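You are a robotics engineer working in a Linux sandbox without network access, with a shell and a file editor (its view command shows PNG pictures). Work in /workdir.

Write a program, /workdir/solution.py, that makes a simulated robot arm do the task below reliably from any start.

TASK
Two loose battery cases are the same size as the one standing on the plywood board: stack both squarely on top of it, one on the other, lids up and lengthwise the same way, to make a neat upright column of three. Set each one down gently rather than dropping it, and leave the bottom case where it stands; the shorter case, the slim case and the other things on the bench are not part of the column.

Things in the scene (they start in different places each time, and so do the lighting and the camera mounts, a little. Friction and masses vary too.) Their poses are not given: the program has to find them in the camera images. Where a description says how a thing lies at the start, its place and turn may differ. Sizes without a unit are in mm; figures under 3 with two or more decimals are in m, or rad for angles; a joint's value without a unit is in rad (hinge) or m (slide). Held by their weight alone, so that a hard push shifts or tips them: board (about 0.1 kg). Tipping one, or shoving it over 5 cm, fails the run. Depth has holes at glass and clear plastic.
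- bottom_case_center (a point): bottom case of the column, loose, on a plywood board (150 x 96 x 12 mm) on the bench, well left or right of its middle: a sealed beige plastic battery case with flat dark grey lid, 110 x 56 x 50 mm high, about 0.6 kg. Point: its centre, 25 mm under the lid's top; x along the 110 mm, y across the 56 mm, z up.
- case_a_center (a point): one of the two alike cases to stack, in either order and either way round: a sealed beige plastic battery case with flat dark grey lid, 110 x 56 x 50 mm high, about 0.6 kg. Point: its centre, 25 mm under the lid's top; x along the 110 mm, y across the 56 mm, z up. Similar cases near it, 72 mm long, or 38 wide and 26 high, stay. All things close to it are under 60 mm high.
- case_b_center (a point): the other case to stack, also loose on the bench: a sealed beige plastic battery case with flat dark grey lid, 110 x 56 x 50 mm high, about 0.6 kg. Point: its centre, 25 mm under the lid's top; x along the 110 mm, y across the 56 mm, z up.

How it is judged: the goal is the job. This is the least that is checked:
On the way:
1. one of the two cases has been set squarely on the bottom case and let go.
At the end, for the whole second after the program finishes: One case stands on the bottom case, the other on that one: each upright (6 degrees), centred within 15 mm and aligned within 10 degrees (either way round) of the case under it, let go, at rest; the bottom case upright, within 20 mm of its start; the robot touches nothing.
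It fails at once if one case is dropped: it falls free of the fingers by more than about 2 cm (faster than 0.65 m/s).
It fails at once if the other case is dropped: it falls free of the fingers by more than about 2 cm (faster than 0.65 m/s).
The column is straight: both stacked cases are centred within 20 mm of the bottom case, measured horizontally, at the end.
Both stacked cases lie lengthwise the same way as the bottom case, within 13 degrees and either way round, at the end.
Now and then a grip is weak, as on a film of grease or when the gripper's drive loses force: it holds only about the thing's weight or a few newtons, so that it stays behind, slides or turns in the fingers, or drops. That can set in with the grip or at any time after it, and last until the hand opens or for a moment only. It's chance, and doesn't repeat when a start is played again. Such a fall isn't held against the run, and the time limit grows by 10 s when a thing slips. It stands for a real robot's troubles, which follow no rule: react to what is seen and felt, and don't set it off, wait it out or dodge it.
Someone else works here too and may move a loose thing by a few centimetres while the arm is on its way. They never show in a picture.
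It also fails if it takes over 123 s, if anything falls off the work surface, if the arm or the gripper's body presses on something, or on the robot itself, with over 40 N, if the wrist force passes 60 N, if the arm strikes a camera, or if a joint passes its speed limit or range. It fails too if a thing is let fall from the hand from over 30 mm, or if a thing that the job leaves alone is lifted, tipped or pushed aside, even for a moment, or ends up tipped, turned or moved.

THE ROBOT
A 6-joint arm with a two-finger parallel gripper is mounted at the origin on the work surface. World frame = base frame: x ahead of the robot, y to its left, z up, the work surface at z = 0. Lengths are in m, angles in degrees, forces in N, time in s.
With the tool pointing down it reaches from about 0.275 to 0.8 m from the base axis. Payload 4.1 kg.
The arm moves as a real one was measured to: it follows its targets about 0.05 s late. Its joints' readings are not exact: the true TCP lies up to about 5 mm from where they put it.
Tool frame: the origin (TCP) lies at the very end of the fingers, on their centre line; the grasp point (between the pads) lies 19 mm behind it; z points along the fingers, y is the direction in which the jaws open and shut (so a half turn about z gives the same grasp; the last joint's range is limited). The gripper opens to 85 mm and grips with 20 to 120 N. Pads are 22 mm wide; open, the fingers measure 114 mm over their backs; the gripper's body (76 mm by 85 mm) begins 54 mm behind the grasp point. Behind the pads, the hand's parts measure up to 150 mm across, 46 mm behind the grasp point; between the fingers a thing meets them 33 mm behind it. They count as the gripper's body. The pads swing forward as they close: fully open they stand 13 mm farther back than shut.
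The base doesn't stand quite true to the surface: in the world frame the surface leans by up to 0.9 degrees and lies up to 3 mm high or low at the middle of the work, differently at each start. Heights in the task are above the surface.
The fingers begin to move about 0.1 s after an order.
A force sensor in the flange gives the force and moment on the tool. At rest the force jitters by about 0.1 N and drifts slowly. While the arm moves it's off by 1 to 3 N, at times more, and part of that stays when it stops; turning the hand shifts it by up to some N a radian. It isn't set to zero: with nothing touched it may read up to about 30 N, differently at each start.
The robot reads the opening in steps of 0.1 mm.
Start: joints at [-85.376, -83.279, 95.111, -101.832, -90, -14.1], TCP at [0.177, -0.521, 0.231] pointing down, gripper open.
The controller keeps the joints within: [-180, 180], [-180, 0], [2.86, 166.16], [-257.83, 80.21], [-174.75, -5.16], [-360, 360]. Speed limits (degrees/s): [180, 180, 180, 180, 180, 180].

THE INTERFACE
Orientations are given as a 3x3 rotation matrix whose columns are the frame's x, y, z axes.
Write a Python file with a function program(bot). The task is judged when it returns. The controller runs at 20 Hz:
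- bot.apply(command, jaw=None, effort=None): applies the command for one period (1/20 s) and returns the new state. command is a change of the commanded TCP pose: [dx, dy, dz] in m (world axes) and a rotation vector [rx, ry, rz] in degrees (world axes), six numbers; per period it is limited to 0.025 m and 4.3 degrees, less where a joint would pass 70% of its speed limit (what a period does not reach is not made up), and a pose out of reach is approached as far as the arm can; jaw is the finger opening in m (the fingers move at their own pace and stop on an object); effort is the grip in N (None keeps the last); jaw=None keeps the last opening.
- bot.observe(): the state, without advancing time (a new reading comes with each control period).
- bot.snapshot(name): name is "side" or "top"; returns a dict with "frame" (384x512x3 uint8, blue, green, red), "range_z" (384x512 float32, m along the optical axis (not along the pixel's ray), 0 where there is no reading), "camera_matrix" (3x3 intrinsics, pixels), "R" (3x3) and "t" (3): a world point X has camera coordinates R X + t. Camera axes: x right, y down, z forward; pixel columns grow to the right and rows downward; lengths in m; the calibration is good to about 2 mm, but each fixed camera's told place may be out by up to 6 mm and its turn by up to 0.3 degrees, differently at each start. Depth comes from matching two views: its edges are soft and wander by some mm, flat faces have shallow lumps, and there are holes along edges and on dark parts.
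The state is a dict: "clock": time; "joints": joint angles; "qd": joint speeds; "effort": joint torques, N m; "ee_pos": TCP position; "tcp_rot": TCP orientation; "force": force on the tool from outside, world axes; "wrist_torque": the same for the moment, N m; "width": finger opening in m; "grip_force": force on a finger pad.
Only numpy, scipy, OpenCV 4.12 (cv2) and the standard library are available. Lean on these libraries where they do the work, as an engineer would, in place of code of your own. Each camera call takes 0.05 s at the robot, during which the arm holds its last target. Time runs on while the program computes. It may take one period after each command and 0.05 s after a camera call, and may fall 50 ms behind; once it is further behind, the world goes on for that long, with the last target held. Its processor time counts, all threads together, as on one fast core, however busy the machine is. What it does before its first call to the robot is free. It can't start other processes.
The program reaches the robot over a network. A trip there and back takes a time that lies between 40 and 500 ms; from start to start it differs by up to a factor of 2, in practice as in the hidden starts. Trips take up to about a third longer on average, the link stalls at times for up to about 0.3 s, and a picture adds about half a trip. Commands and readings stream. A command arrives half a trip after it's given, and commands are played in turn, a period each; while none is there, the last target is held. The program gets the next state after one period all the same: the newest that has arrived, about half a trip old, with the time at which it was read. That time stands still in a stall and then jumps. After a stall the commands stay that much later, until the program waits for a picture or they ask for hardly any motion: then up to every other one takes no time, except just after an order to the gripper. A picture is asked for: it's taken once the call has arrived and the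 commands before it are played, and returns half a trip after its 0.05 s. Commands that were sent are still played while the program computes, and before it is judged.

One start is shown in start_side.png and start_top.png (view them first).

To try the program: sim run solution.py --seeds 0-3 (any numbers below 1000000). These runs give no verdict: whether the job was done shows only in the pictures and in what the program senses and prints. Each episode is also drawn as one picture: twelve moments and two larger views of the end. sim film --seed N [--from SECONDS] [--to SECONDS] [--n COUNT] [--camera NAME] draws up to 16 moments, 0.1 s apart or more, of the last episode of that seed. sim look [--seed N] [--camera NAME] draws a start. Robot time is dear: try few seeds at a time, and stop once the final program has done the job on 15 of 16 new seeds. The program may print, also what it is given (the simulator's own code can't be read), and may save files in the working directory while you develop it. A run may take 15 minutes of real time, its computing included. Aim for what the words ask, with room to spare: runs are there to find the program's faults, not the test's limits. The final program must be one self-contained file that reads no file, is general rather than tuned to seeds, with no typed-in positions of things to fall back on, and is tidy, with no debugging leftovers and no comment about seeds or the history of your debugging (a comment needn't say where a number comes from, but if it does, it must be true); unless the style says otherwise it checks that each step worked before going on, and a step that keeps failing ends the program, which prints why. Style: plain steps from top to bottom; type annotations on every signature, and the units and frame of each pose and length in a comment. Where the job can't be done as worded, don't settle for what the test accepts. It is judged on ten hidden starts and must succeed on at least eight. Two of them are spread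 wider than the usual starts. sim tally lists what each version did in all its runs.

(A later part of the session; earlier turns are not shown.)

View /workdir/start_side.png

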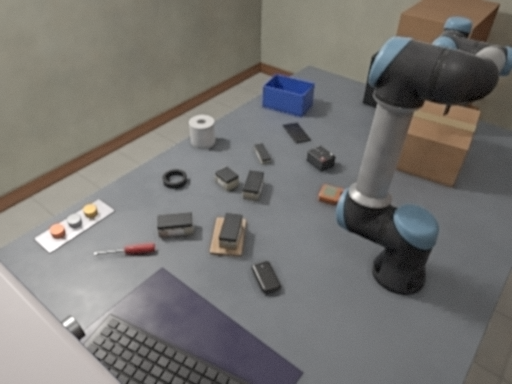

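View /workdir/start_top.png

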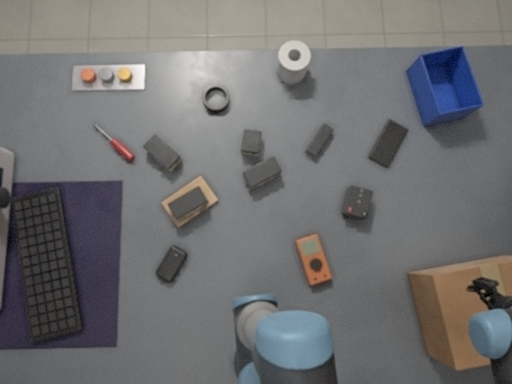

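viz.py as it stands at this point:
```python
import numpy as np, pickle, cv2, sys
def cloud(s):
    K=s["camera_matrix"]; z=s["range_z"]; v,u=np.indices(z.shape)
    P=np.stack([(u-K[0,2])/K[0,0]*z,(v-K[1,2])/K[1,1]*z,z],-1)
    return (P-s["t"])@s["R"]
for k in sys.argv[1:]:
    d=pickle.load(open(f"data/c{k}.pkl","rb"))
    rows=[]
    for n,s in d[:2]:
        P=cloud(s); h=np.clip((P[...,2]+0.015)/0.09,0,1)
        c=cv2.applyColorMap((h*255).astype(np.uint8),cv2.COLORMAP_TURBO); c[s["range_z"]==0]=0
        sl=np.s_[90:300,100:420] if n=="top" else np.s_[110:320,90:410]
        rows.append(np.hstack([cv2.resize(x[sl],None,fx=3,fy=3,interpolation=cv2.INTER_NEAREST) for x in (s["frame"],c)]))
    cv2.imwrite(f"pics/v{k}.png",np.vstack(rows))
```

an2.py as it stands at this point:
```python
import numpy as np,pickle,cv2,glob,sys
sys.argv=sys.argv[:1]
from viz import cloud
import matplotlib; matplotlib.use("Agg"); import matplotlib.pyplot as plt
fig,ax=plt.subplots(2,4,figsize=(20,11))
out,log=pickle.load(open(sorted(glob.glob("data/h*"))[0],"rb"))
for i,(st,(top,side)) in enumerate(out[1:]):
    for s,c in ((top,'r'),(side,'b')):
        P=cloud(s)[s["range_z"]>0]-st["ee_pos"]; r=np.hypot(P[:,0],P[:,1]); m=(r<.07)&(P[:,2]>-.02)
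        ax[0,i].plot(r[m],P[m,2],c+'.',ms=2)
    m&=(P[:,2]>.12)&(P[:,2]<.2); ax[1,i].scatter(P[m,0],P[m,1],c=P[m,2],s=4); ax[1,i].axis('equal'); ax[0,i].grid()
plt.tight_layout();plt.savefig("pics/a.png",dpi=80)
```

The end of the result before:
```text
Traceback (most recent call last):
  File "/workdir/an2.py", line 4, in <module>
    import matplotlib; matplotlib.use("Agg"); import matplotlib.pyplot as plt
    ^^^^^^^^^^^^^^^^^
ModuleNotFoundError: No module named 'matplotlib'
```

```bash
cd /workdir; cat > an2.py <<'E'
import numpy as np,pickle,cv2,glob,sys
from viz import cloud
from scipy.optimize import least_squares
np.set_printoptions(precision=1,suppress=True,linewidth=150)
for f in sorted(glob.glob("data/h*")):
  out,log=pickle.load(open(f,"rb")); print(f)
  for i,(st,(top,side)) in enumerate(out):
    P=cloud(side)[side["range_z"]>0]-st["ee_pos"]; r=np.hypot(P[:,0],P[:,1])
    o=[]
    for z0,z1 in ((.09,.11),(.11,.13),(.13,.15),(.15,.17),(.17,.19),(.19,.21),(.11,.19)):
        Q=P[(r<.055)&(P[:,2]>z0)&(P[:,2]<z1)]
        if len(Q)<20: continue
        x=least_squares(lambda x:np.hypot(*(Q[:,:2]-x[:2]).T)-x[2],[0,0,.038],loss="cauchy",f_scale=.002).x
        o.append(x*1e3)
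    print(" side",*o)
    P=cloud(top)[top["range_z"]>0]-st["ee_pos"]; r=np.hypot(P[:,0],P[:,1])
    m=(r<.06)&(P[:,2]>.2)
    if m.sum()>50:
        zt=np.median(P[(r<.02)&(P[:,2]>.2),2]); print("   top cap z",round(zt*1e3,1),[P[m&(P[:,2]>zt-d),:2].mean(0)*1e3 for d in (.004,.008,.012)],(m&(P[:,2]>zt-.008)).sum())
E
python3 an2.py
```

```text
data/h253.pkl
 side
 side [ 13.6 -20.2  46. ] [ 9.  -3.4 34.3] [ 2.9 12.7 29.1] [ 6.8  8.  33.1] [ 6.7  6.1 31.8] [ 3.7  3.5 37.6] [ 4.8  8.9 30.9]
   top cap z 333.6 [array([0.3, 2.3]), array([-0.2,  3.8]), array([-0.5,  4.7])] 1135
 side [ 34.9 -29.4  61.3] [11.1 -5.5 39.5] [ 4.8  7.1 34.1] [ 3.4 10.9 32.8] [ 5.8 10.6 30.9] [ 5.3 12.9 31.1] [ 4.2  9.6 32.2]
   top cap z 333.8 [array([ 1.4, -0.8]), array([ 0.6, -0.5]), array([-0.3, -0.3])] 908
 side [-19.5   5.7  28.7] [-10.1  14.3  19. ] [ 5.9  6.9 34.7] [ 4.8 10.6 33.2] [ 4.7 11.7 30. ] [ 5.4  8.8 33.2] [ 5.4  9.3 33. ]
   top cap z 333.3 [array([ 1.2, -0. ]), array([0.2, 0.2]), array([-0.3,  0.5])] 919
 side [-15.1  -7.7  41.5] [ 3.1 15.5 25.4] [ 5.3 10.4 32.5] [ 7.7  8.4 35.2] [ 8.7  8.1 32.9] [ 8.   7.5 34.4] [ 6.1 10.  32.3]
   top cap z 333.4 [array([ 2.9, -5.6]), array([ 2.2, -6.3]), array([ 1.8, -7. ])] 932
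data/h2972.pkl
 side
 side [  8.7 -34.5  53.5] [ -1.7 -16.2  41.1] [-8.2  4.7 33.2] [-7.1  6.4 31.8] [-5.7  6.9 30.5] [-9.4  8.2 31.5] [-6.8  4.7 32.7]
   top cap z 325.0 [array([-6.7,  8.4]), array([-7.6,  9.5]), array([-7.7, 10.3])] 1152
 side [ 25.9 -26.1  58.2] [ 1.2 -6.4 36. ] [-4.9  2.2 33.7] [-4.9  2.3 33. ] [-4.1 -1.5 34.2] [-7.3  3.4 31.9] [-4.4  0.9 33.7]
   top cap z 326.4 [array([-7.1,  6.1]), array([-8. ,  6.4]), array([-8.5,  6.5])] 929
 side [-30.8 -11.2  41.8] [-13.2 -10.6  39.4] [-5.4  2.7 32. ] [-2.6  0.5 34.5] [-1.6 -1.  35. ] [-6.1  3.3 33.1] [-3.6  1.  33.6]
   top cap z 326.0 [array([-7.7,  5.7]), array([-8.4,  6.1]), array([-8.7,  6.3])] 929
 side [ 5.6 21.8 37. ] [-8.3  3.4 28.1] [-5.6 -0.7 33.5] [-5.  -1.6 34.6] [-2.9 -2.  35.5] [-3.7 -0.3 35.4] [-4.7 -1.4 34.4]
   top cap z 327.2 [array([-4.4,  0.3]), array([-5.1, -0.5]), array([-5.7, -1.3])] 907
data/h807.pkl
 side
 side [ 16.3 -51.3  67.1] [-2.1 -1.2 33.5] [-3.6  2.3 32.1] [-2.2  0.1 30.4] [-3.1  2.7 29.3] [-17.4 -20.4  56.8] [-2.9  0.7 31.9]
   top cap z 330.1 [array([0. , 1.5]), array([-0.6,  2.6]), array([-1. ,  3.5])] 1262
 side [ 30.6 -34.7  62.9] [-0.4 -4.6 35.3] [-3.  -1.4 33.7] [-1.8 -1.4 31.9] [-1.3 -2.2 34.5] [-1.1 -0.  33.8] [-2.1 -1.9 33.5]
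   top cap z 330.8 [array([ 1.5, -2.7]), array([ 0.7, -2.4]), array([-0.2, -2.1])] 982
 side [-21.   11.   16.6] [-4.5 -2.4 31.4] [-2.9 -2.3 33.5] [-1.4 -2.  32. ] [ 1.1 -6.2 37.6] [ 2.8 -8.4 41.8] [-1.7 -2.8 33.6]
   top cap z 330.6 [array([ 0.7, -2.5]), array([-0.3, -2.1]), array([-0.9, -1.8])] 1026
 side [-14.5  17.5  15. ] [-3.6  1.9 29.1] [-1.8 -1.8 33.7] [-1.2 -1.5 32.5] [-0.4 -4.1 33.8] [ 1.3 -4.2 35.8] [-1.2 -2.3 33.3]
   top cap z 330.4 [array([ 3.4, -6.7]), array([ 2.7, -7.5]), array([ 1.9, -8.3])] 988
```

```bash
cd /workdir; cat > an3.py <<'E'
import numpy as np,pickle,cv2,glob,sys,time
from viz import cloud
from scipy import ndimage
from scipy.optimize import least_squares
np.set_printoptions(precision=1,suppress=True,linewidth=170)
def plane(P,tol):
    k=np.ones(len(P),bool); A=np.c_[P[:,:2],np.ones(len(P))]
    for t in (4*tol,2*tol,tol,tol):
        c=np.linalg.lstsq(A[k],P[k,2],rcond=None)[0]; k=abs(A@c-P[:,2])<t
    return c
def lids(s):
    s=dict(s); z=s["range_z"]; hole=z==0
    idx=ndimage.distance_transform_edt(hole,return_distances=False,return_indices=True)
    s["range_z"]=z[tuple(idx)]
    P=cloud(s); C=-s["R"].T@s["t"]
    m=(abs(P[...,2])<0.02)&(P[...,0]>0.2)&(P[...,0]<0.8)&(abs(P[...,1])<0.45)
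    c=plane(P[m][::5],.004); h=P[...,2]-P[...,:2]@c[:2]-c[2]
    hs=cv2.GaussianBlur(h,(0,0),1.0); g=np.hypot(*np.gradient(hs))
    core=(g<.003)&(h>.035)&(h<.2)&(P[...,0]>.15)&(abs(P[...,1])<.6)
    lab,n=ndimage.label(ndimage.binary_opening(core,iterations=2))
    for i in range(1,n+1):
        k=lab==i
        if not 150<k.sum()<1200: continue
        pl=plane(P[k],.005); d=P[...,2]-P[...,:2]@pl[:2]-pl[2]
        o=[]
        for th in (.008,.015,.025):
            kk=ndimage.binary_dilation(k,iterations=6,mask=(d>-th)&(d<.012))
            r=P[kk]-C; t=(pl[:2]@C[:2]+pl[2]-C[2])/(r[:,2]-r[:,:2]@pl[:2]); Q=(C+r*t[:,None])
            Q2=P[kk]
            w,v=np.linalg.eigh(np.cov(Q[:,:2].T)); o.append(np.r_[Q.mean(0)[:2]*1e3,np.degrees(np.arctan(v[1,1]/v[0,1])),np.sqrt(12*w[::-1])*1e3])
        if 80<o[0][3]<125 and o[0][4]<80: yield o,np.median(h[k])*1e3,np.degrees(pl[:2]-c[:2]),np.median(s["frame"][k]),np.median(s["frame"][m])
for k in range(4):
    d=pickle.load(open(f"data/c{k}.pkl","rb")); R=[]
    for i in (0,2): R+=list(lids(d[i][1]))
    print(k)
    for o,h,t,a,b in sorted(R,key=lambda r:r[0][0][1]): print(*o,round(h,1),t,a,b)
E
python3 an3.py
cat > an4.py <<'E'
import numpy as np,pickle,cv2,glob
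from viz import cloud
from scipy.optimize import least_squares
np.set_printoptions(precision=1,suppress=True,linewidth=150)
def sdf(P,x,R,f):
    a=np.hypot(*(P[:,:2]-x[:2]).T)-(R-f); b=P[:,2]-(x[2]-f)
    return np.hypot(np.maximum(a,0),np.maximum(b,0))+np.minimum(np.maximum(a,b),0)-f
im=np.full((600,1200,3),255,np.uint8)
for f in sorted(glob.glob("data/h*")):
  out,log=pickle.load(open(f,"rb")); print(f)
  for i,(st,ss) in enumerate(out[1:]):
    o=[]
    for s,col in zip(ss,((0,0,255),(255,0,0))):
        P=cloud(s)[s["range_z"]>0]-st["ee_pos"]; r=np.hypot(P[:,0],P[:,1])
        Q=P[(r<.055)&(P[:,2]>.3)&(P[:,2]<.345)]
        x=least_squares(lambda x:sdf(Q,x,x[3],x[4]),[0,0,.33,.038,.01],loss="cauchy",f_scale=.001).x
        o.append(x*1e3)
        for p in Q-x[:3]: im[int(np.clip(100-p[2]*1e4,0,599)),int(np.hypot(*p[:2])*1e4)+(col[0]>0)*500]=col
    print(*o)
cv2.imwrite("pics/a.png",im)
s=out[0][1][0];P=cloud(s);print(np.median(P[280:340,430:470].reshape(-1,3),0)*1e3,P[278,418]*1e3,P[265,470]*1e3)
E
python3 an4.py
```

View /workdir/pics/a.png

```text
0
[ 441.  -319.    17.9   84.6   64.8] [ 440.8 -318.3   18.6   86.6   67.6] [ 441.1 -317.9   21.1   89.    72.3] 50.1 [-2.1 -2.3] 62.0 119.0
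[ 441.9 -317.8   18.5   84.4   67. ] [ 441.  -317.9   23.1   87.5   70.8] [ 441.  -316.8   17.9   89.9   75.4] 49.2 [-2.1 -2.3] 62.0 119.0
[663.6   6.5 -41.3 103.5  51.3] [663.3   6.6 -41.8 107.9  54.7] [663.    6.4 -40.8 111.5  57.5] 50.0 [2.  1.9] 70.0 119.0
[662.9   6.9 -42.  101.6  51.5] [663.    6.8 -41.6 105.3  54.7] [662.8   7.  -40.8 109.4  57.8] 49.4 [1.3 0.6] 70.0 119.0
[645.4 204.5 -21.7 106.3  51. ] [645.1 204.1 -20.8 110.9  54.4] [643.9 203.8 -21.1 113.7  58.5] 49.0 [-2.4 -1.1] 80.0 119.0
[644.4 204.6 -22.7 106.8  54.5] [643.8 204.6 -22.7 110.7  58. ] [643.3 204.4 -21.5 113.4  61.3] 48.5 [-0.8 -1.5] 80.0 119.0
[422.6 372.    4.3 106.6  53.8] [422.4 371.4   4.4 109.7  57.4] [422.7 370.9   4.6 111.6  61.3] 61.7 [-2.2  0.7] 106.0 119.0
[421.7 372.4   4.4 109.   50.5] [421.7 372.    5.5 112.2  54.5] [421.  371.3   5.4 113.7  58.3] 61.5 [-0.   1.2] 105.0 119.0
1
[ 443.3 -274.8    7.1  106.1   54.1] [ 442.9 -274.     7.3  107.4   58.2] [ 442.5 -273.4    7.3  109.5   61.6] 62.1 [ 0.5 -1.2] 79.0 127.0
[ 443.6 -274.6    6.6  102.2   51.2] [ 443.7 -274.8    4.6  106.    55.9] [ 442.8 -274.     5.5  107.5   60.2] 61.9 [-0.8 -3.6] 79.0 127.0
[456.5 100.6  29.5 108.9  49.9] [455.8 100.5  29.2 111.3  52.3] [455.9 100.5  29.1 114.3  54.8] 50.3 [-1.3 -0.1] 77.0 127.0
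[455.1 100.9  30.5 106.9  51. ] [455.2 100.8  30.2 109.9  53.7] [454.8 100.5  29.7 112.3  55.8] 50.2 [ 0.2 -1. ] 77.0 127.0
[582.4 287.9 -71.1 104.4  53.7] [582.  287.6 -70.1 107.9  57.2] [581.3 287.3 -71.3 111.6  61.6] 49.9 [-2.9  0.4] 78.0 127.0
[583.8 288.3 -68.8 107.   54.4] [583.3 287.7 -68.4 109.1  58.4] [582.6 287.  -68.1 111.6  62.4] 49.4 [-2.6 -0.2] 78.0 127.0
[448.  354.    9.6  85.5  67.3] [447.6 353.5  12.4  89.7  70.2] [447.8 352.5  12.   91.5  74.5] 50.5 [-1.3  0.6] 88.0 127.0
[447.5 354.2  10.   86.4  67.6] [447.5 353.9  10.7  90.3  71.2] [447.5 353.1  10.4  91.9  74.9] 50.6 [-0.5  1. ] 87.0 127.0
2
[ 510.4 -299.2   51.8  104.1   52.8] [ 510.7 -298.3   52.1  106.6   57.6] [ 510.  -297.7   52.7  109.4   62.2] 62.5 [-1.3  3.1] 69.0 117.0
[ 510.5 -298.3   53.6  102.6   54.8] [ 510.3 -297.8   53.7  105.1   57.5] [ 509.9 -297.2   54.7  108.4   61.9] 62.4 [-1.4  2.4] 69.0 118.0
[ 613.9 -118.1   39.   104.    54.2] [ 613.8 -117.7   38.5  106.5   57.5] [ 613.4 -116.9   37.2  108.8   61.3] 49.1 [ 0.3 -0.9] 72.0 117.0
[ 615.3 -117.6   41.1  104.2   53. ] [ 614.9 -117.5   40.6  107.8   56.6] [ 614.1 -116.7   39.3  110.6   60.9] 49.5 [-0.9  0. ] 72.0 118.0
[706.5  82.9 -17.4 108.4  49.7] [706.   83.2 -17.4 111.9  52.4] [705.4  83.  -16.9 116.7  55.9] 50.1 [-1.3 -1.1] 82.0 117.0
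[707.2  83.9 -14.8 107.1  51.1] [705.8  83.9 -14.7 110.7  54.4] [705.2  83.5 -13.6 114.1  56.6] 49.1 [-0.8 -1.8] 82.0 118.0
[448.5 269.2  15.9  83.6  67.1] [449.  268.8  11.8  86.6  70.7] [448.9 268.4   8.   90.7  72.9] 50.1 [ 0.2 -2. ] 87.0 118.0
[448.  269.4  14.4  85.6  66.5] [447.9 268.8  12.3  88.   69.2] [448.2 268.2  12.3  91.1  72.6] 50.0 [-0.2 -1.6] 87.0 117.0
3
[ 534.3 -337.5    0.5  105.4   54.3] [ 534.2 -337.4   -0.3  107.5   57.7] [ 533.4 -336.     0.5  109.2   61.4] 61.3 [0.6 0.4] 72.0 128.0
[ 535.1 -336.7    1.6  102.8   52.1] [ 534.4 -336.1    1.5  104.9   56.2] [ 533.9 -335.7    0.7  109.2   60.3] 61.5 [0.2 0.6] 73.0 128.0
[567.3 -61.4  15.5 107.6  52.8] [566.8 -61.6  15.2 110.8  54.7] [566.7 -61.3  14.3 113.1  57.8] 49.2 [-0.1  0.2] 88.0 128.0
[566.3 -60.7  15.6 105.3  52.5] [566.6 -60.9  15.6 107.1  55.8] [566.2 -60.8  16.2 111.4  58.6] 49.5 [1.  1.1] 88.0 128.0
[689.9  29.2 -25.3 105.2  52.5] [689.4  29.5 -24.4 108.8  55.5] [688.8  29.6 -24.3 114.4  59.2] 50.1 [ 0.3 -0.2] 86.0 128.0
[690.4  29.4 -23.1 102.6  53.1] [690.   29.4 -24.2 106.4  56.1] [688.2  29.6 -24.7 110.7  60.4] 50.8 [-0.4 -3.4] 86.0 128.0
[495.2 323.9  -1.6  86.1  66.2] [494.3 324.1  -0.6  89.2  68.9] [494.  323.6  -0.1  91.4  73.2] 50.0 [-3.1 -2.5] 88.0 128.0
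[494.4 324.2   1.6  84.9  66.3] [494.2 323.7   0.7  87.7  69.6] [494.  323.7   1.2  90.6  72.8] 50.5 [-2.2 -0.7] 88.0 128.0
data/h253.pkl
[  1.3  -0.1 333.5  36.7  14.6] [  1.2  10.  327.3  34.3   2.8]
[  2.6  -1.2 334.   37.2  15.9] [  5.6   6.9 328.4  36.6   9.8]
[  2.2  -0.  333.5  36.7  13.8] [  4.5   8.1 329.1  35.2  13.6]
[  3.8  -3.5 333.6  37.2  14.7] [  9.2   1.6 329.7  41.5  13.6]
data/h2972.pkl
[ -6.2   6.2 325.2  35.7  12.8] [ -7.5   5.6 328.1  34.7  19.8]
[ -6.1   6.1 326.5  36.2  12.8] [ -8.3   2.9 327.5  32.6  13.8]
[ -6.4   5.9 326.3  36.   12. ] [ -8.7   1.9 328.   33.6  15.4]
[ -3.8   3.3 327.5  36.7  14. ] [ -4.7  -2.1 327.2  36.5  15.4]
data/h807.pkl
[  1.1  -0.6 330.2  36.9  14.6] [ -6.1  -0.4 319.9  31.4  13.3]
[  2.7  -2.8 331.   37.5  16. ] [ -2.1  -2.3 318.6  34.    6.6]
[  1.8  -2.5 330.8  37.3  14.1] [ -2.2  -1.2 318.7  32.9   7.9]
[  4.2  -3.6 330.5  37.8  15. ] [ -1.1  -2.4 321.1  34.8  14.2]
[ 184.  -495.8  167.7] [ 251.7 -469.5   75.8] [ 285.  -660.6   -0.7]
```

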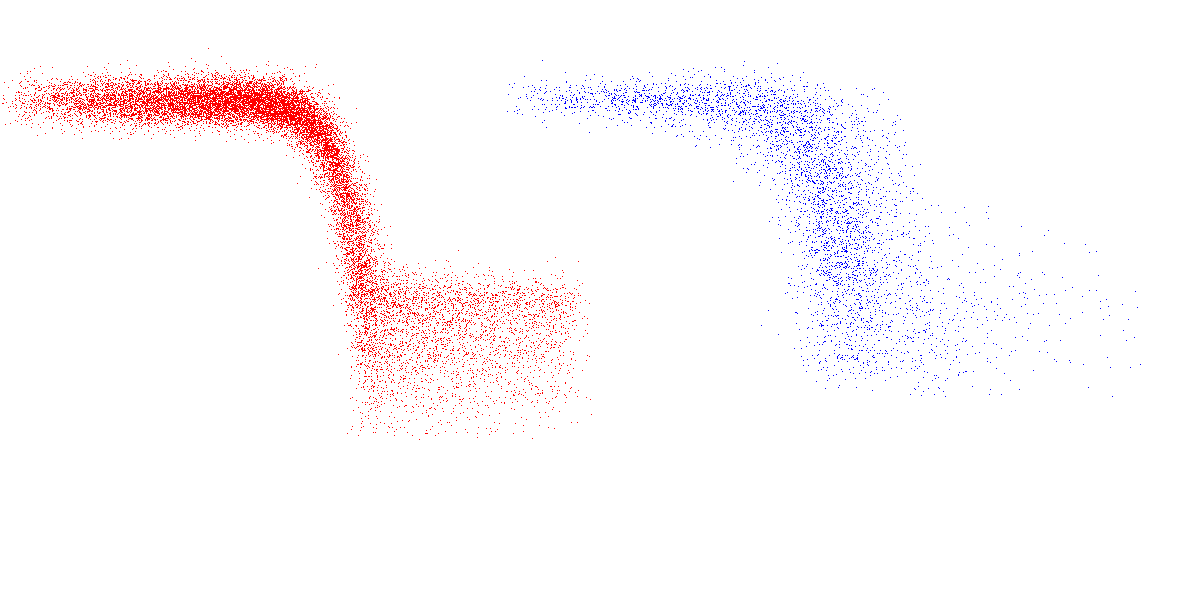

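```bash
cd /workdir; cat > solution.py <<'E'
"""Stack the two loose battery cases on the one that stands on the board.

Each round: look at the bench, pick a case up, set it down by feel, look again.
What the cameras show then decides the next round, so a case that slipped, was
moved or sits askew is simply picked up again.

Lengths are in m, angles in degrees, forces in N, times in s. Frames:
  world  the robot's base frame, as its joints report it
  seen   the world frame as a camera reports it, which is some mm out
  case   origin at the lid's centre, x along, y across, z up out of the lid
  tool   origin at the TCP, y along the jaws' travel, z along the fingers
A "height" is measured from the bench's surface.
"""
from dataclasses import dataclass
from typing import Any, Callable, Optional

import cv2
import numpy as np
from scipy import ndimage
from scipy.optimize import least_squares
from scipy.spatial.transform import Rotation

# The things, m.
CASE_LENGTH, CASE_WIDTH, CASE_HEIGHT = 0.110, 0.056, 0.050
BOARD_HEIGHT = 0.012
CLUTTER_HEIGHT = 0.060      # nothing close to the cases is higher
COLUMN_CASES = 3

# The round cap on the last wrist joint, m, tool frame: it lies on the z axis.
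CAP_Z, CAP_RADIUS, CAP_ROUNDING = -0.330, 0.037, 0.014

# Handling.
GRIP_DEPTH = 0.039          # m, TCP under the lid while a case is held
HOVER = 0.045               # m, gap under the fingers or the held case for a last look
TRAVEL_Z = 0.24             # m, world z of the TCP while the empty hand travels
CARRY_GRIP, PLACE_GRIP = 80.0, 25.0     # N
TRAVEL_SPEED, CARRY_SPEED, NEAR_SPEED = 0.42, 0.28, 0.12    # m/s, peak
TURN_SPEED = 75.0           # degrees/s, peak
PERIOD = 0.05               # s

# When a case counts as square on the one under it, and when to give up.
SQUARE_OFFSET, SQUARE_TURN = 0.007, 5.0     # m, degrees
MAX_ROUNDS = 7
TIME_LIMIT, ROUND_TIME = 123.0, 30.0        # s

UP = np.array([0.0, 0.0, 1.0])
State = dict[str, Any]


class StepFailed(Exception):
    """A step did not work; the round can be tried again."""


class GiveUp(Exception):
    """The job cannot be finished."""


@dataclass
class Pose:
    pos: np.ndarray         # m
    rot: np.ndarray         # 3x3, columns are the frame's axes

    def shifted(self, offset: np.ndarray) -> "Pose":
        """This pose moved by offset (m, in the frame the pose is given in)."""
        return Pose(self.pos + offset, self.rot)

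    def backed_off(self, distance: float) -> "Pose":
        """This tool pose drawn back along the fingers by distance (m)."""
        return self.shifted(-distance * self.rot[:, 2])

    def local(self, points: np.ndarray) -> np.ndarray:
        """Points (m, in the frame the pose is given in) in the pose's own frame."""
        return (points - self.pos) @ self.rot


@dataclass
class View:
    points: np.ndarray      # rows x columns x 3, m, seen frame
    colour: np.ndarray      # rows x columns x 3, blue, green, red
    eye: np.ndarray         # the camera's centre, m, seen frame


@dataclass
class Case:
    lid: Pose               # the case frame in the top camera's seen frame
    height: float           # m, of the lid's centre


@dataclass
class Scene:
    top: View
    side: View
    heights: np.ndarray     # m, for each pixel of the top view
    cases: list[Case]       # the full-size cases whose lids show


@dataclass
class Grasp:
    along: float            # m, of the fingers along the case frame's x
    opening: float          # m, of the jaws on the way in and out
    clearance: float        # m, from the hand to the nearest other thing


# ---------------------------------------------------------------- seeing

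def take_view(bot: Any, camera: str, frames: int = 1) -> View:
    """Average some depth pictures, fill their holes and turn them into points."""
    shots = [bot.snapshot(camera) for _ in range(frames)]
    readings = sum((shot["range_z"] > 0).astype(int) for shot in shots)
    depth = sum(shot["range_z"] for shot in shots) / np.maximum(readings, 1)    # m
    nearest = ndimage.distance_transform_edt(
        readings == 0, return_distances=False, return_indices=True)
    depth = depth[tuple(nearest)]
    shot = shots[-1]
    rows, columns = np.indices(depth.shape)
    pixels = np.dstack([columns, rows, np.ones_like(rows)])
    rays = pixels @ (np.linalg.inv(shot["camera_matrix"]).T @ shot["R"])
    eye = -shot["R"].T @ shot["t"]
    return View(eye + rays * depth[..., None], shot["frame"], eye)


def fit_plane(points: np.ndarray) -> tuple[np.ndarray, np.ndarray]:
    """A point (m) on the plane that most points (m) lie on, and its upward normal."""
    inliers = points
    for tolerance in (0.016, 0.008, 0.005, 0.005):      # m
        centre = inliers.mean(axis=0)
        normal = np.linalg.eigh(np.cov(inliers.T))[1][:, 0]
        inliers = points[np.abs((points - centre) @ normal) < tolerance]
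    return centre, normal * np.sign(normal[2])


def measure_case(top: View, heights: np.ndarray, patch: np.ndarray,
                 bench_normal: np.ndarray) -> Optional[Case]:
    """The full-size case whose lid holds this flat patch of pixels, if it is one."""
    centre, normal = fit_plane(top.points[patch])       # m, seen frame
    if normal @ bench_normal > np.cos(np.radians(7.0)):     # level, within the noise
        normal = bench_normal

    # Grow the patch to the outline of the thing's top slice, and find where the
    # outline's rays cross the middle of that slice.
    thickness = 0.015       # m
    above = (top.points - centre) @ normal
    outline = ndimage.binary_dilation(patch, iterations=6, mask=np.abs(above) < thickness)
    rays = top.points[outline] - top.eye
    reach = ((centre - top.eye) @ normal - thickness / 2) / (rays @ normal)
    face = top.eye + rays * reach[:, None]              # m, seen frame

    # A filled rectangle's variance along a side is that side squared over 12.
    variances, axes = np.linalg.eigh(np.cov(face.T))
    width, length = np.sqrt(12 * variances[1:])         # m
    blue, _, red = np.median(top.colour[patch], axis=0)
    is_grey = red - blue < 0.15 * red
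    if abs(length - CASE_LENGTH) > 0.012 or abs(width - CASE_WIDTH) > 0.009 or not is_grey:
        return None
    rot = np.column_stack([axes[:, 2], np.cross(normal, axes[:, 2]), normal])
    lid = Pose(face.mean(axis=0) + normal * thickness / 2, rot)
    return Case(lid, float(np.median(heights[patch])))


def survey(bot: Any) -> Scene:
    """Find the bench, and on it every full-size case that the arm does not hide."""
    top, side = take_view(bot, "top", frames=2), take_view(bot, "side")
    x, y, z = np.moveaxis(top.points, -1, 0)            # m, seen frame
    in_reach = (x > 0.1) & (np.hypot(x, y) > 0.22) & (np.hypot(x, y) < 0.85)
    origin, normal = fit_plane(top.points[in_reach & (np.abs(z) < 0.02)][::5])
    heights = (top.points - origin) @ normal

    slope = np.hypot(*np.gradient(cv2.GaussianBlur(heights, (0, 0), 1.0)))      # m/pixel
    flat = in_reach & (slope < 0.003) & (heights > 0.038) & (heights < 0.19)
    labels, _ = ndimage.label(ndimage.binary_opening(flat, iterations=2))
    sizes = np.bincount(labels.ravel())                 # pixels
    found = [measure_case(top, heights, labels == label, normal)
             for label in np.flatnonzero((sizes > 150) & (sizes < 1500))]
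    return Scene(top, side, heights, [case for case in found if case is not None])


def camera_offset(top: View, tool: Pose) -> Optional[np.ndarray]:
    """Seen minus world position (m) of the wrist's cap, None if it does not show.

    tool is the TCP's pose in the world frame when the picture was taken.
    """
    points = tool.local(top.points.reshape(-1, 3)) - CAP_Z * UP     # m, from the cap's top
    points = points[(np.hypot(points[:, 0], points[:, 1]) < 0.05) & (np.abs(points[:, 2]) < 0.03)]
    if len(points) < 500:
        return None
    points = points[points[:, 2] < np.percentile(points[:, 2], 20) + 0.016]

    def distances(shift: np.ndarray) -> np.ndarray:
        """From the points to the cap, m, if it is moved by shift (m, tool frame)."""
        x, y, z = (points - shift).T
        outward, upward = np.hypot(x, y) - CAP_RADIUS + CAP_ROUNDING, CAP_ROUNDING - z
        outside = np.hypot(np.maximum(outward, 0), np.maximum(upward, 0))
        return outside + np.minimum(np.maximum(outward, upward), 0) - CAP_ROUNDING

    fit = least_squares(distances, np.median(points, axis=0), loss="soft_l1", f_scale=0.001)
    print("DBG cap", len(points), (tool.rot @ fit.x * 1e3).round(1), np.median(np.abs(fit.fun)).round(4))
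    if np.median(np.abs(fit.fun)) > 0.002 or np.linalg.norm(fit.x) > 0.02:
        return None
    return tool.rot @ fit.x


def has_changed(before: View, now: View, case: Case) -> bool:
    """Whether a case or something right beside it moved between two views."""
    old, new = case.lid.local(before.points), case.lid.local(now.points)    # m, case frame
    near = np.minimum(np.hypot(old[..., 0], old[..., 1]),
                      np.hypot(new[..., 0], new[..., 1])) < 0.07
    behind_arm = ndimage.binary_dilation(
        np.maximum(old[..., 2], new[..., 2]) > 0.018, iterations=3)
    differs = near & ~behind_arm & (np.abs(new[..., 2] - old[..., 2]) > 0.018)
    print("DBG changed", ndimage.binary_opening(differs, np.ones((3, 3))).sum(), "of", (near & ~behind_arm).sum())
    return bool(ndimage.binary_opening(differs, np.ones((3, 3))).sum() > 25)


# ---------------------------------------------------------------- deciding

def spacing(a: Case, b: Case) -> float:
    """The distance (m) between two lids' centres, measured along the bench."""
    return float(np.linalg.norm(b.lid.local(a.lid.pos)[:2]))


def twist(a: Case, b: Case) -> float:
    """The angle (degrees) between two cases' long sides, either way round."""
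    return float(np.degrees(np.arccos(min(1.0, abs(a.lid.rot[:, 0] @ b.lid.rot[:, 0])))))


def is_square_on(upper: Case, lower: Case) -> bool:
    return spacing(upper, lower) < SQUARE_OFFSET and twist(upper, lower) < SQUARE_TURN


def find_column_top(scene: Scene, column: list[Case]) -> tuple[Case, int]:
    """The column's uppermost case and its level, 0 for the bottom case.

    column holds the cases as they were last seen, from the bottom up.
    """
    raised = [case for case in scene.cases if case.height > CASE_HEIGHT + BOARD_HEIGHT / 2]
    if column:
        raised = [case for case in raised if spacing(case, column[0]) < 0.09]
    if not raised:
        raise StepFailed("no case shows on the board")
    if not column:
        return max(raised, key=lambda case: case.height), 0
    top = min(raised, key=lambda case: spacing(case, column[0]))
    return top, round((top.height - column[0].height) / CASE_HEIGHT)


def plan_grasp(scene: Scene, case: Case) -> Grasp:
    """The most central, widest grasp across the case that leaves the hand room."""
    points = case.lid.local(scene.top.points[scene.heights < 0.2])      # m, case frame
    points = points[(np.abs(points[:, :2]).max(axis=1) < 0.13) & (points[:, 2] > -GRIP_DEPTH)]
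    own = (np.abs(points[:, 0]) < CASE_LENGTH / 2 + 0.009) & (np.abs(points[:, 1]) < CASE_WIDTH / 2 + 0.009)
    x, y, z = points[~own].T
    behind = z + GRIP_DEPTH                             # m, behind the TCP

    grasps = []
    for along in (0.0, 0.008, -0.008, 0.016, -0.016, 0.025, -0.025, 0.035, -0.035):
        for opening in (0.082, 0.076, 0.070):
            # The hand's outline widens from the fingers to the knuckles and the body.
            half_x = np.interp(behind, [0.045, 0.073], [0.013, 0.040])
            half_y = np.interp(behind, [0.040, 0.065], [opening / 2 + 0.015, 0.075])
            gaps = np.sort(np.maximum(np.abs(x - along) - half_x, np.abs(y) - half_y))
            # The nearest few points may be noise.
            grasps.append(Grasp(along, opening, gaps[3] if len(gaps) > 3 else np.inf))
    roomy = [grasp for grasp in grasps if grasp.clearance > 0.006]
    return roomy[0] if roomy else max(grasps, key=lambda grasp: grasp.clearance)


def choose_loose_case(scene: Scene, column_top: Case) -> Case:
    """The loose case to take next: the one with more room, else the nearer one."""
    loose = [case for case in scene.cases if case is not column_top]
    if not loose:
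        raise StepFailed("no loose full-size case shows with its lid up")
    return max(loose, key=lambda case: (min(plan_grasp(scene, case).clearance, 0.006),
                                        -spacing(case, column_top)))


def holding_pose(lid: Pose, along: float, near: np.ndarray) -> Pose:
    """The TCP's pose, in the frame lid is given in, when it holds that case.

    along is in m on the tool's x. Of the two ways round, the one closer to the
    tool orientation near is taken.
    """
    way = 1.0 if lid.rot[:, 0] @ near[:, 0] >= 0 else -1.0
    rot = lid.rot * [way, -way, -1.0]
    return Pose(lid.pos + rot @ [along, 0.0, GRIP_DEPTH], rot)


# ---------------------------------------------------------------- moving

class Arm:
    """Streams commands and keeps track of the commanded TCP pose (world frame)."""

    def __init__(self, bot: Any) -> None:
        self.bot = bot
        self.state: State = bot.observe()
        self.target = self.measured()
        self.offset = np.zeros(3)       # m, seen minus world, for the top camera

    def measured(self) -> Pose:
        """The TCP's pose in the world frame at the latest reading."""
        return Pose(self.state["ee_pos"].copy(), self.state["tcp_rot"].copy())

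    def step(self, pose: Pose) -> None:
        """Command a TCP pose (world frame) for one period."""
        turn = Rotation.from_matrix(pose.rot @ self.target.rot.T).as_rotvec(degrees=True)
        self.state = self.bot.apply(np.r_[pose.pos - self.target.pos, turn])
        self.target = pose
        LOG.append(np.r_[self.state["clock"], self.target.pos[2], self.state["ee_pos"], self.state["force"], self.state["width"], self.state["grip_force"], self.state["wrist_torque"]])  # DBG

    def move(self, goal: Pose, speed: float) -> None:
        """Send a smooth move to goal (world frame) that arcs around the base.

        speed is the peak speed in m/s. The arm may still be moving on return.
        """
        start = self.target
        first, last = (np.array([np.hypot(*p[:2]), np.arctan2(p[1], p[0]), p[2]])
                       for p in (start.pos, goal.pos))      # radius m, bearing rad, z m
        length = np.linalg.norm((last - first) * [1.0, max(first[0], last[0]), 1.0])
        turn = Rotation.from_matrix(goal.rot @ start.rot.T).as_rotvec()     # rad
        duration = max(1.5 * length / speed, 1.5 * np.degrees(np.linalg.norm(turn)) / TURN_SPEED,
                       2.5 * np.sqrt(length), PERIOD)
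        for time in np.linspace(0, 1, int(np.ceil(duration / PERIOD)) + 1)[1:]:
            share = time * time * (3 - 2 * time)
            radius, bearing, z = first + share * (last - first)
            self.step(Pose(np.array([radius * np.cos(bearing), radius * np.sin(bearing), z]),
                           Rotation.from_rotvec(share * turn).as_matrix() @ start.rot))

    def settle(self) -> None:
        """Wait until the readings show the arm at its commanded pose."""
        for _ in range(50):
            self.step(self.target)
            now = self.measured()
            if (np.linalg.norm(now.pos - self.target.pos) < 0.0006
                    and np.abs(now.rot - self.target.rot).max() < 0.005):
                return
        self.target = self.measured()
        raise StepFailed("the arm did not reach the pose it was sent to")

    def wait(self, duration: float) -> None:
        """Hold still until the readings have advanced by duration (s)."""
        end = self.state["clock"] + duration
        while self.state["clock"] < end:
            self.step(self.target)

    def vertical_force(self) -> float:
        """The mean reading (N, world z, not zeroed) over a few periods at rest."""
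        readings = []
        for _ in range(4):
            self.step(self.target)
            readings.append(self.state["force"][2])
        return float(np.mean(readings))

    def advance(self, distance: float, speed: float, stop: Callable[[State], bool]) -> bool:
        """Go along the fingers by distance (m) at speed (m/s); True if stop cut it short.

        The readings lag, so after a stop the arm returns to where they were taken.
        """
        start = self.target
        steps = int(np.ceil(distance / speed / PERIOD))
        for count in range(1, steps + 1):
            self.step(start.backed_off(-distance * count / steps))
            if stop(self.state):
                self.step(start.backed_off(-start.local(self.state["ee_pos"])[2]))
                return True
        return False

    def set_jaws(self, opening: float, grip: float) -> None:
        """Order a finger opening (m) and a grip (N), without waiting."""
        self.state = self.bot.apply(np.zeros(6), jaw=opening, effort=grip)

    def open_jaws(self, opening: float) -> None:
        """Open the fingers to opening (m) and wait for it."""
        self.set_jaws(opening, PLACE_GRIP)
        for _ in range(60):
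            self.step(self.target)
            if self.state["width"] > opening - 0.003:
                return
        raise GiveUp("the fingers do not open")

    def close_jaws(self) -> None:
        """Close the fingers and wait until they have stopped."""
        self.set_jaws(CASE_WIDTH / 2, CARRY_GRIP)
        before = self.state["width"]
        for _ in range(10):
            self.wait(0.2)
            width = self.state["width"]
            if abs(width - before) < 0.0005 and (width < CASE_WIDTH + 0.005):
                return
            before = width

    def travel(self, goal: Pose) -> None:
        """Take the empty hand up, over everything and down to goal (world frame)."""
        self.move(self.target.shifted(UP * max(0.0, TRAVEL_Z - self.target.pos[2])), TRAVEL_SPEED)
        self.move(goal.shifted(UP * max(0.0, TRAVEL_Z - goal.pos[2])), TRAVEL_SPEED)
        self.move(goal, TRAVEL_SPEED)
        self.settle()


def has_case(state: State) -> bool:
    """Whether the fingers stand a case's width apart."""
    return abs(state["width"] - CASE_WIDTH) < 0.006


# ---------------------------------------------------------------- the steps

def last_look(arm: Arm, scene: Scene, case: Case) -> bool:
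    """Renew the camera offset from above a case; True if the case is as surveyed."""
    top, side = take_view(arm.bot, "top"), take_view(arm.bot, "side")
    offset = camera_offset(top, arm.target)
    if offset is not None:
        arm.offset = offset
    return not (has_changed(scene.top, top, case) | has_changed(scene.side, side, case))


def lower_and_let_go(arm: Arm, seat: Pose, opening: float, empty_force: float) -> None:
    """Lower the held case until it is borne, open to opening (m) and withdraw.

    seat is the TCP's pose (world frame) expected at touchdown and empty_force the
    vertical force (N) read with an empty hand. The grip is light, so a case that
    hangs low or tilted gives way in the fingers and comes to lie flat.
    """
    def is_borne_or_lost(state: State) -> bool:
        return state["force"][2] > empty_force + 3.0 or not has_case(state)

    arm.set_jaws(CASE_WIDTH / 2, PLACE_GRIP)
    gap = -seat.local(arm.target.pos)[2]                # m
    touched = (arm.advance(gap - 0.005, 0.012, is_borne_or_lost)
               or arm.advance(0.012, 0.004, is_borne_or_lost))
    arm.wait(0.6)
    force = arm.vertical_force()
    print("DBG touch", touched, "past seat", round(seat.local(arm.target.pos)[2] * 1e3, 1), "f", round(force - empty_force, 1), "w", arm.state["width"], "t", arm.state["clock"])
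    if has_case(arm.state) and not touched and force < empty_force - 3.0:
        raise GiveUp("nothing bears the case where it was to be set down")
    arm.open_jaws(opening)
    arm.move(seat.backed_off(GRIP_DEPTH + HOVER), NEAR_SPEED)


def pick_up(arm: Arm, scene: Scene, case: Case) -> tuple[float, float]:
    """Lift a case off whatever it stands on.

    Returns where the fingers hold it (m from its centre, on the tool's x) and the
    vertical force (N) read with an empty hand.
    """
    grasp = plan_grasp(scene, case)
    print("DBG", grasp, arm.state["clock"])
    if grasp.clearance < 0.0:
        raise StepFailed("there is no room for the fingers beside the case")
    bearing = np.arctan2(case.lid.pos[1], case.lid.pos[0]) - np.pi / 4      # rad
    relaxed_wrist = Rotation.from_euler("xz", [np.pi, bearing]).as_matrix()
    hold = holding_pose(case.lid, 0.0, relaxed_wrist).shifted(grasp.along * case.lid.rot[:, 0])

    # Hover over the case and make sure that it is still there.
    arm.set_jaws(grasp.opening, CARRY_GRIP)
    arm.travel(hold.shifted(-arm.offset).backed_off(GRIP_DEPTH + HOVER))
    if not last_look(arm, scene, case):
        raise StepFailed("the case or its neighbour was moved")
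    seat = hold.shifted(-arm.offset)                    # world frame

    # Feel the way down, slowest where the fingertips pass the lid.
    empty_force = arm.vertical_force()

    def is_blocked(state: State) -> bool:
        return state["force"][2] > empty_force + 7.0

    arm.move(seat.backed_off(GRIP_DEPTH - 0.004), NEAR_SPEED)
    if arm.advance(0.014, 0.008, is_blocked) or arm.advance(GRIP_DEPTH - 0.018, 0.025, is_blocked):
        raise StepFailed("the fingers met something on the way down")
    arm.settle()

    arm.close_jaws()
    print("DBG closed", arm.state["width"], arm.state["grip_force"], arm.state["clock"])
    if not has_case(arm.state):
        arm.open_jaws(grasp.opening)
        raise StepFailed("the fingers did not close on the case")

    # Lift it a little and check that its weight came along.
    arm.move(seat.backed_off(0.015), NEAR_SPEED)
    arm.settle()
    weight = empty_force - arm.vertical_force()
    print("DBG weight", round(weight, 1), arm.state["grip_force"], arm.state["clock"])
    if weight < 3.5 or not has_case(arm.state):
        lower_and_let_go(arm, seat, grasp.opening, empty_force)
        raise StepFailed("the case slipped as it was lifted")
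    return float(-hold.local(case.lid.pos)[0]), empty_force


def carry_to(arm: Arm, goal: Pose) -> None:
    """Carry the held case to the TCP pose goal (world frame), no higher than needed."""
    clear_z = CLUTTER_HEIGHT + HOVER + CASE_HEIGHT - GRIP_DEPTH     # m, world z of the TCP
    z = max(clear_z, goal.pos[2], arm.target.pos[2])
    arm.move(arm.target.shifted(UP * (z - arm.target.pos[2])), CARRY_SPEED)
    arm.move(goal.shifted(UP * (z - goal.pos[2])), CARRY_SPEED)
    arm.move(goal, CARRY_SPEED)
    arm.settle()
    if not has_case(arm.state):
        raise StepFailed("the case slipped out of the fingers on the way")


def put_on_column(arm: Arm, scene: Scene, column: list[Case], along: float,
                  empty_force: float) -> None:
    """Set the held case on the column, whose record is renewed if it has moved.

    along (m, tool x) and empty_force (N) are as pick_up returns them.
    """
    def seat() -> Pose:
        """The TCP's pose (world frame) with the case standing on the column."""
        lid = column[-1].lid
        lid = lid.shifted(CASE_HEIGHT * lid.rot[:, 2] - arm.offset)
        return holding_pose(lid, along, arm.target.rot)

    for _ in range(3):
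        carry_to(arm, seat().backed_off(HOVER))
        if last_look(arm, scene, column[-1]) and any(case is column[-1] for case in scene.cases):
            break
        # Swing towards the middle of the bench, where the arm does not hide the column.
        swing = Rotation.from_euler("z", -45.0 * np.sign(arm.target.pos[1]), degrees=True)
        carry_to(arm, Pose(swing.apply(arm.target.pos), arm.target.rot))
        scene = survey(arm.bot)
        try:
            column[-1], _ = find_column_top(scene, column)
        except StepFailed as failure:
            raise GiveUp(f"{failure}, with a case in the hand") from failure
    else:
        raise GiveUp("the column does not stay in one place")
    arm.move(seat().backed_off(HOVER), NEAR_SPEED)
    lower_and_let_go(arm, seat(), 0.082, empty_force)


def build_column(arm: Arm) -> None:
    lookout = arm.target        # the start pose (world frame) hides nothing of the work
    column: list[Case] = []     # the cases known to stand square, from the bottom up
    for rounds_left in range(MAX_ROUNDS, -1, -1):
        try:
            # 1. Look, and see how far the column has got.
            scene = survey(arm.bot)
            top, level = find_column_top(scene, column)
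            for c in scene.cases: print("DBG case", (c.lid.pos * 1e3).round(1), round(np.degrees(np.arctan(c.lid.rot[1, 0] / c.lid.rot[0, 0])), 1), round(c.height * 1e3, 1), c.lid.rot[2, 2].round(3))
            is_new = level == len(column) and level > 0
            if is_new:
                print(f"level {level}: {1000 * spacing(top, column[-1]):.1f} mm and "
                      f"{twist(top, column[-1]):.1f} degrees off the case under it")
            askew = is_new and not is_square_on(top, column[-1])
            if not askew:
                column[level:] = [top]
            if len(column) == COLUMN_CASES:
                return
            if rounds_left == 0:
                break
            if askew and level == COLUMN_CASES - 1 and arm.state["clock"] > TIME_LIMIT - ROUND_TIME:
                raise GiveUp("the top case is not square and there is no time to set it again")

            # 2. Pick up the case that is askew, or else a loose one.
            along, empty_force = pick_up(arm, scene, top if askew else choose_loose_case(scene, top))

            # 3. Set it on the column.
            put_on_column(arm, scene, column, along, empty_force)
        except StepFailed as failure:
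            print(f"at {arm.state['clock']:.0f} s: {failure}")

        # 4. Get out of the way.
        arm.travel(lookout)
    raise GiveUp(f"the column is not complete after {MAX_ROUNDS} rounds")


LOG = []  # DBG


def program(bot: Any) -> None:
    try:
        build_column(Arm(bot))
        print("done: the column of three stands")
    except (GiveUp, StepFailed) as reason:
        print(f"stopped: {reason}")
    np.save(f"data/log{int(abs(LOG[0][5]) * 1e4)}.npy", np.array(LOG)); print("DBG log", int(abs(LOG[0][5]) * 1e4))
E
sim run solution.py --seeds 0-1
```

```text
seed 0: ran (44.43 s, 0.05 s of it while the program computed)
  peaks (forces smoothed over 0.04 s; joint_speed as a share of its limit): {'wrist_N': 23.71, 'joint_speed': 0.23}
  printed:
    DBG case [583.7 289.7  55. ] -69.8 49.5 1.0
    DBG case [457.6 101.2  53.6] 28.5 50.0 1.0
    DBG case [ 444.2 -276.1   62.1] 5.3 62.5 1.0
    DBG Grasp(along=0.0, opening=0.082, clearance=np.float64(0.05145386258733459)) 0.0
    DBG cap 978 [ 4.  -2.7  0.5] 0.001
    DBG changed 0 of 153
    DBG changed 0 of 1137
    DBG closed 0.05511 87.48860120773315 11.425
    DBG weight 5.3 86.59958124160767 12.325
    DBG cap 1044 [ 2.2  0.  -0.9] 0.001
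    DBG changed 0 of 299
    DBG changed 0 of 862
    DBG touch True past seat 0.8 f 0.7 w 0.05511 t 22.8833
    DBG case [585.  289.2  54.9] -68.0 49.5 1.0
    DBG case [ 439.6 -278.9  112.4] 6.7 112.7 1.0
    level 1: 5.2 mm and 1.4 degrees off the case under it
    DBG Grasp(along=-0.035, opening=0.082, clearance=np.float64(-0.00045209621002178894)) 27.6417
    at 28 s: there is no room for the fingers beside the case
    DBG case [584.5 289.2  54.4] -67.3 49.0 1.0
    DBG case [ 437.7 -279.2  112.3] 9.6 112.6 1.0
    DBG Grasp(along=-0.035, opening=0.082, clearance=np.float64(-0.0026154428776471745)) 30.1083
    at 30 s: there is no room for the fingers beside the case
    DBG case [584.6 288.6  54.9] -69.2 49.3 1.0
    DBG case [ 438.6 -279.9  112.4] 7.2 112.6 1.0
    DBG Grasp(along=-0.025, opening=0.082, clearance=np.float64(-0.004373891480583448)) 32.5917
    at 33 s: there is no room for the fingers beside the case
    DBG case [584.5 289.5  55. ] -69.2 49.6 1.0
    DBG case [ 438.8 -279.7  112. ] 8.0 112.2 1.0
    DBG Grasp(along=-0.035, opening=0.082, clearance=np.float64(-0.004232661301137685)) 34.8333
    at 35 s: there is no room for the fingers beside the case
    DBG case [584.8 288.8  54.8] -68.6 49.3 1.0
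    DBG case [ 439.3 -279.1  111.8] 6.6 112.2 1.0
    DBG Grasp(along=0.035, opening=0.082, clearance=np.float64(-0.0028169875856516226)) 37.0333
    at 37 s: there is no room for the fingers beside the case
    DBG case [584.4 288.7  54.9] -68.2 49.5 1.0
    DBG case [ 437.3 -279.8  112. ] 8.7 112.3 1.0
    DBG Grasp(along=0.025, opening=0.082, clearance=np.float64(-0.0023622256934689428)) 39.325
    at 39 s: there is no room for the fingers beside the case
    DBG case [584.6 288.6  54.9] -68.1 49.4 1.0
    DBG case [ 438.8 -279.5  112.2] 8.3 112.6 1.0
    stopped: the column is not complete after 7 rounds
    DBG log 80814
seed 1: ran (75.07 s)
  peaks (forces smoothed over 0.04 s; joint_speed as a share of its limit): {'wrist_N': 22.76, 'joint_speed': 0.23}
  printed:
    DBG case [693.3  29.3  43.9] -25.0 50.4 1.0
    DBG case [568.6 -61.3  44.7] 15.1 49.9 1.0
    DBG case [ 535.6 -338.7   56.1] 0.9 62.1 1.0
    DBG Grasp(along=0.0, opening=0.082, clearance=np.float64(0.017146348480166253)) 0.0
    DBG cap 878 [-5.   4.9 -4.4] 0.0009
    DBG changed 0 of 0
    DBG changed 0 of 880
    DBG closed 0.05511 88.09277415275574 12.8917
    DBG weight 6.0 87.33618378639221 14.0
    at 19 s: the arm did not reach the pose it was sent to
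    DBG case [691.8  30.3  43.8] -26.2 50.3 1.0
    DBG case [ 535.  -339.5   55.4] 0.8 61.5 1.0
    DBG Grasp(along=0.0, opening=0.082, clearance=np.float64(0.02797990203926863)) 22.3667
    DBG cap 802 [-5.2  3.4 -3.4] 0.001
    DBG changed 0 of 95
    DBG changed 0 of 781
    DBG closed 0.05511 88.83407950401306 36.575
    DBG weight 5.0 88.05709719657898 37.6583
    DBG cap 913 [-7.   6.2 -5.6] 0.001
    DBG changed 0 of 505
    DBG changed 0 of 773
    DBG touch True past seat -1.3 f -3.4 w 0.05511 t 49.0917
    DBG case [ 535.6 -341.1  106.3] -2.4 112.3 1.0
    level 1: 1.3 mm and 3.1 degrees off the case under it
    at 54 s: no loose full-size case shows with its lid up
    DBG case [ 535.8 -340.4  106.5] -1.0 112.6 1.0
    at 58 s: no loose full-size case shows with its lid up
    DBG case [ 536.9 -341.   106.7] -2.4 112.8 1.0
    at 61 s: no loose full-size case shows with its lid up
    DBG case [ 536.9 -340.6  106.6] -1.4 112.7 1.0
    at 64 s: no loose full-size case shows with its lid up
    DBG case [ 537.2 -340.   106.6] -2.7 112.8 1.0
    at 68 s: no loose full-size case shows with its lid up
    DBG case [ 536.3 -340.4  106.6] -1.2 112.8 1.0
    stopped: the column is not complete after 7 rounds
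    DBG log 20894
seed 0 drawn, picture: /workdir/pics/film_9_0.png
seed 1 drawn, picture: /workdir/pics/film_9_1.png
2 run
```

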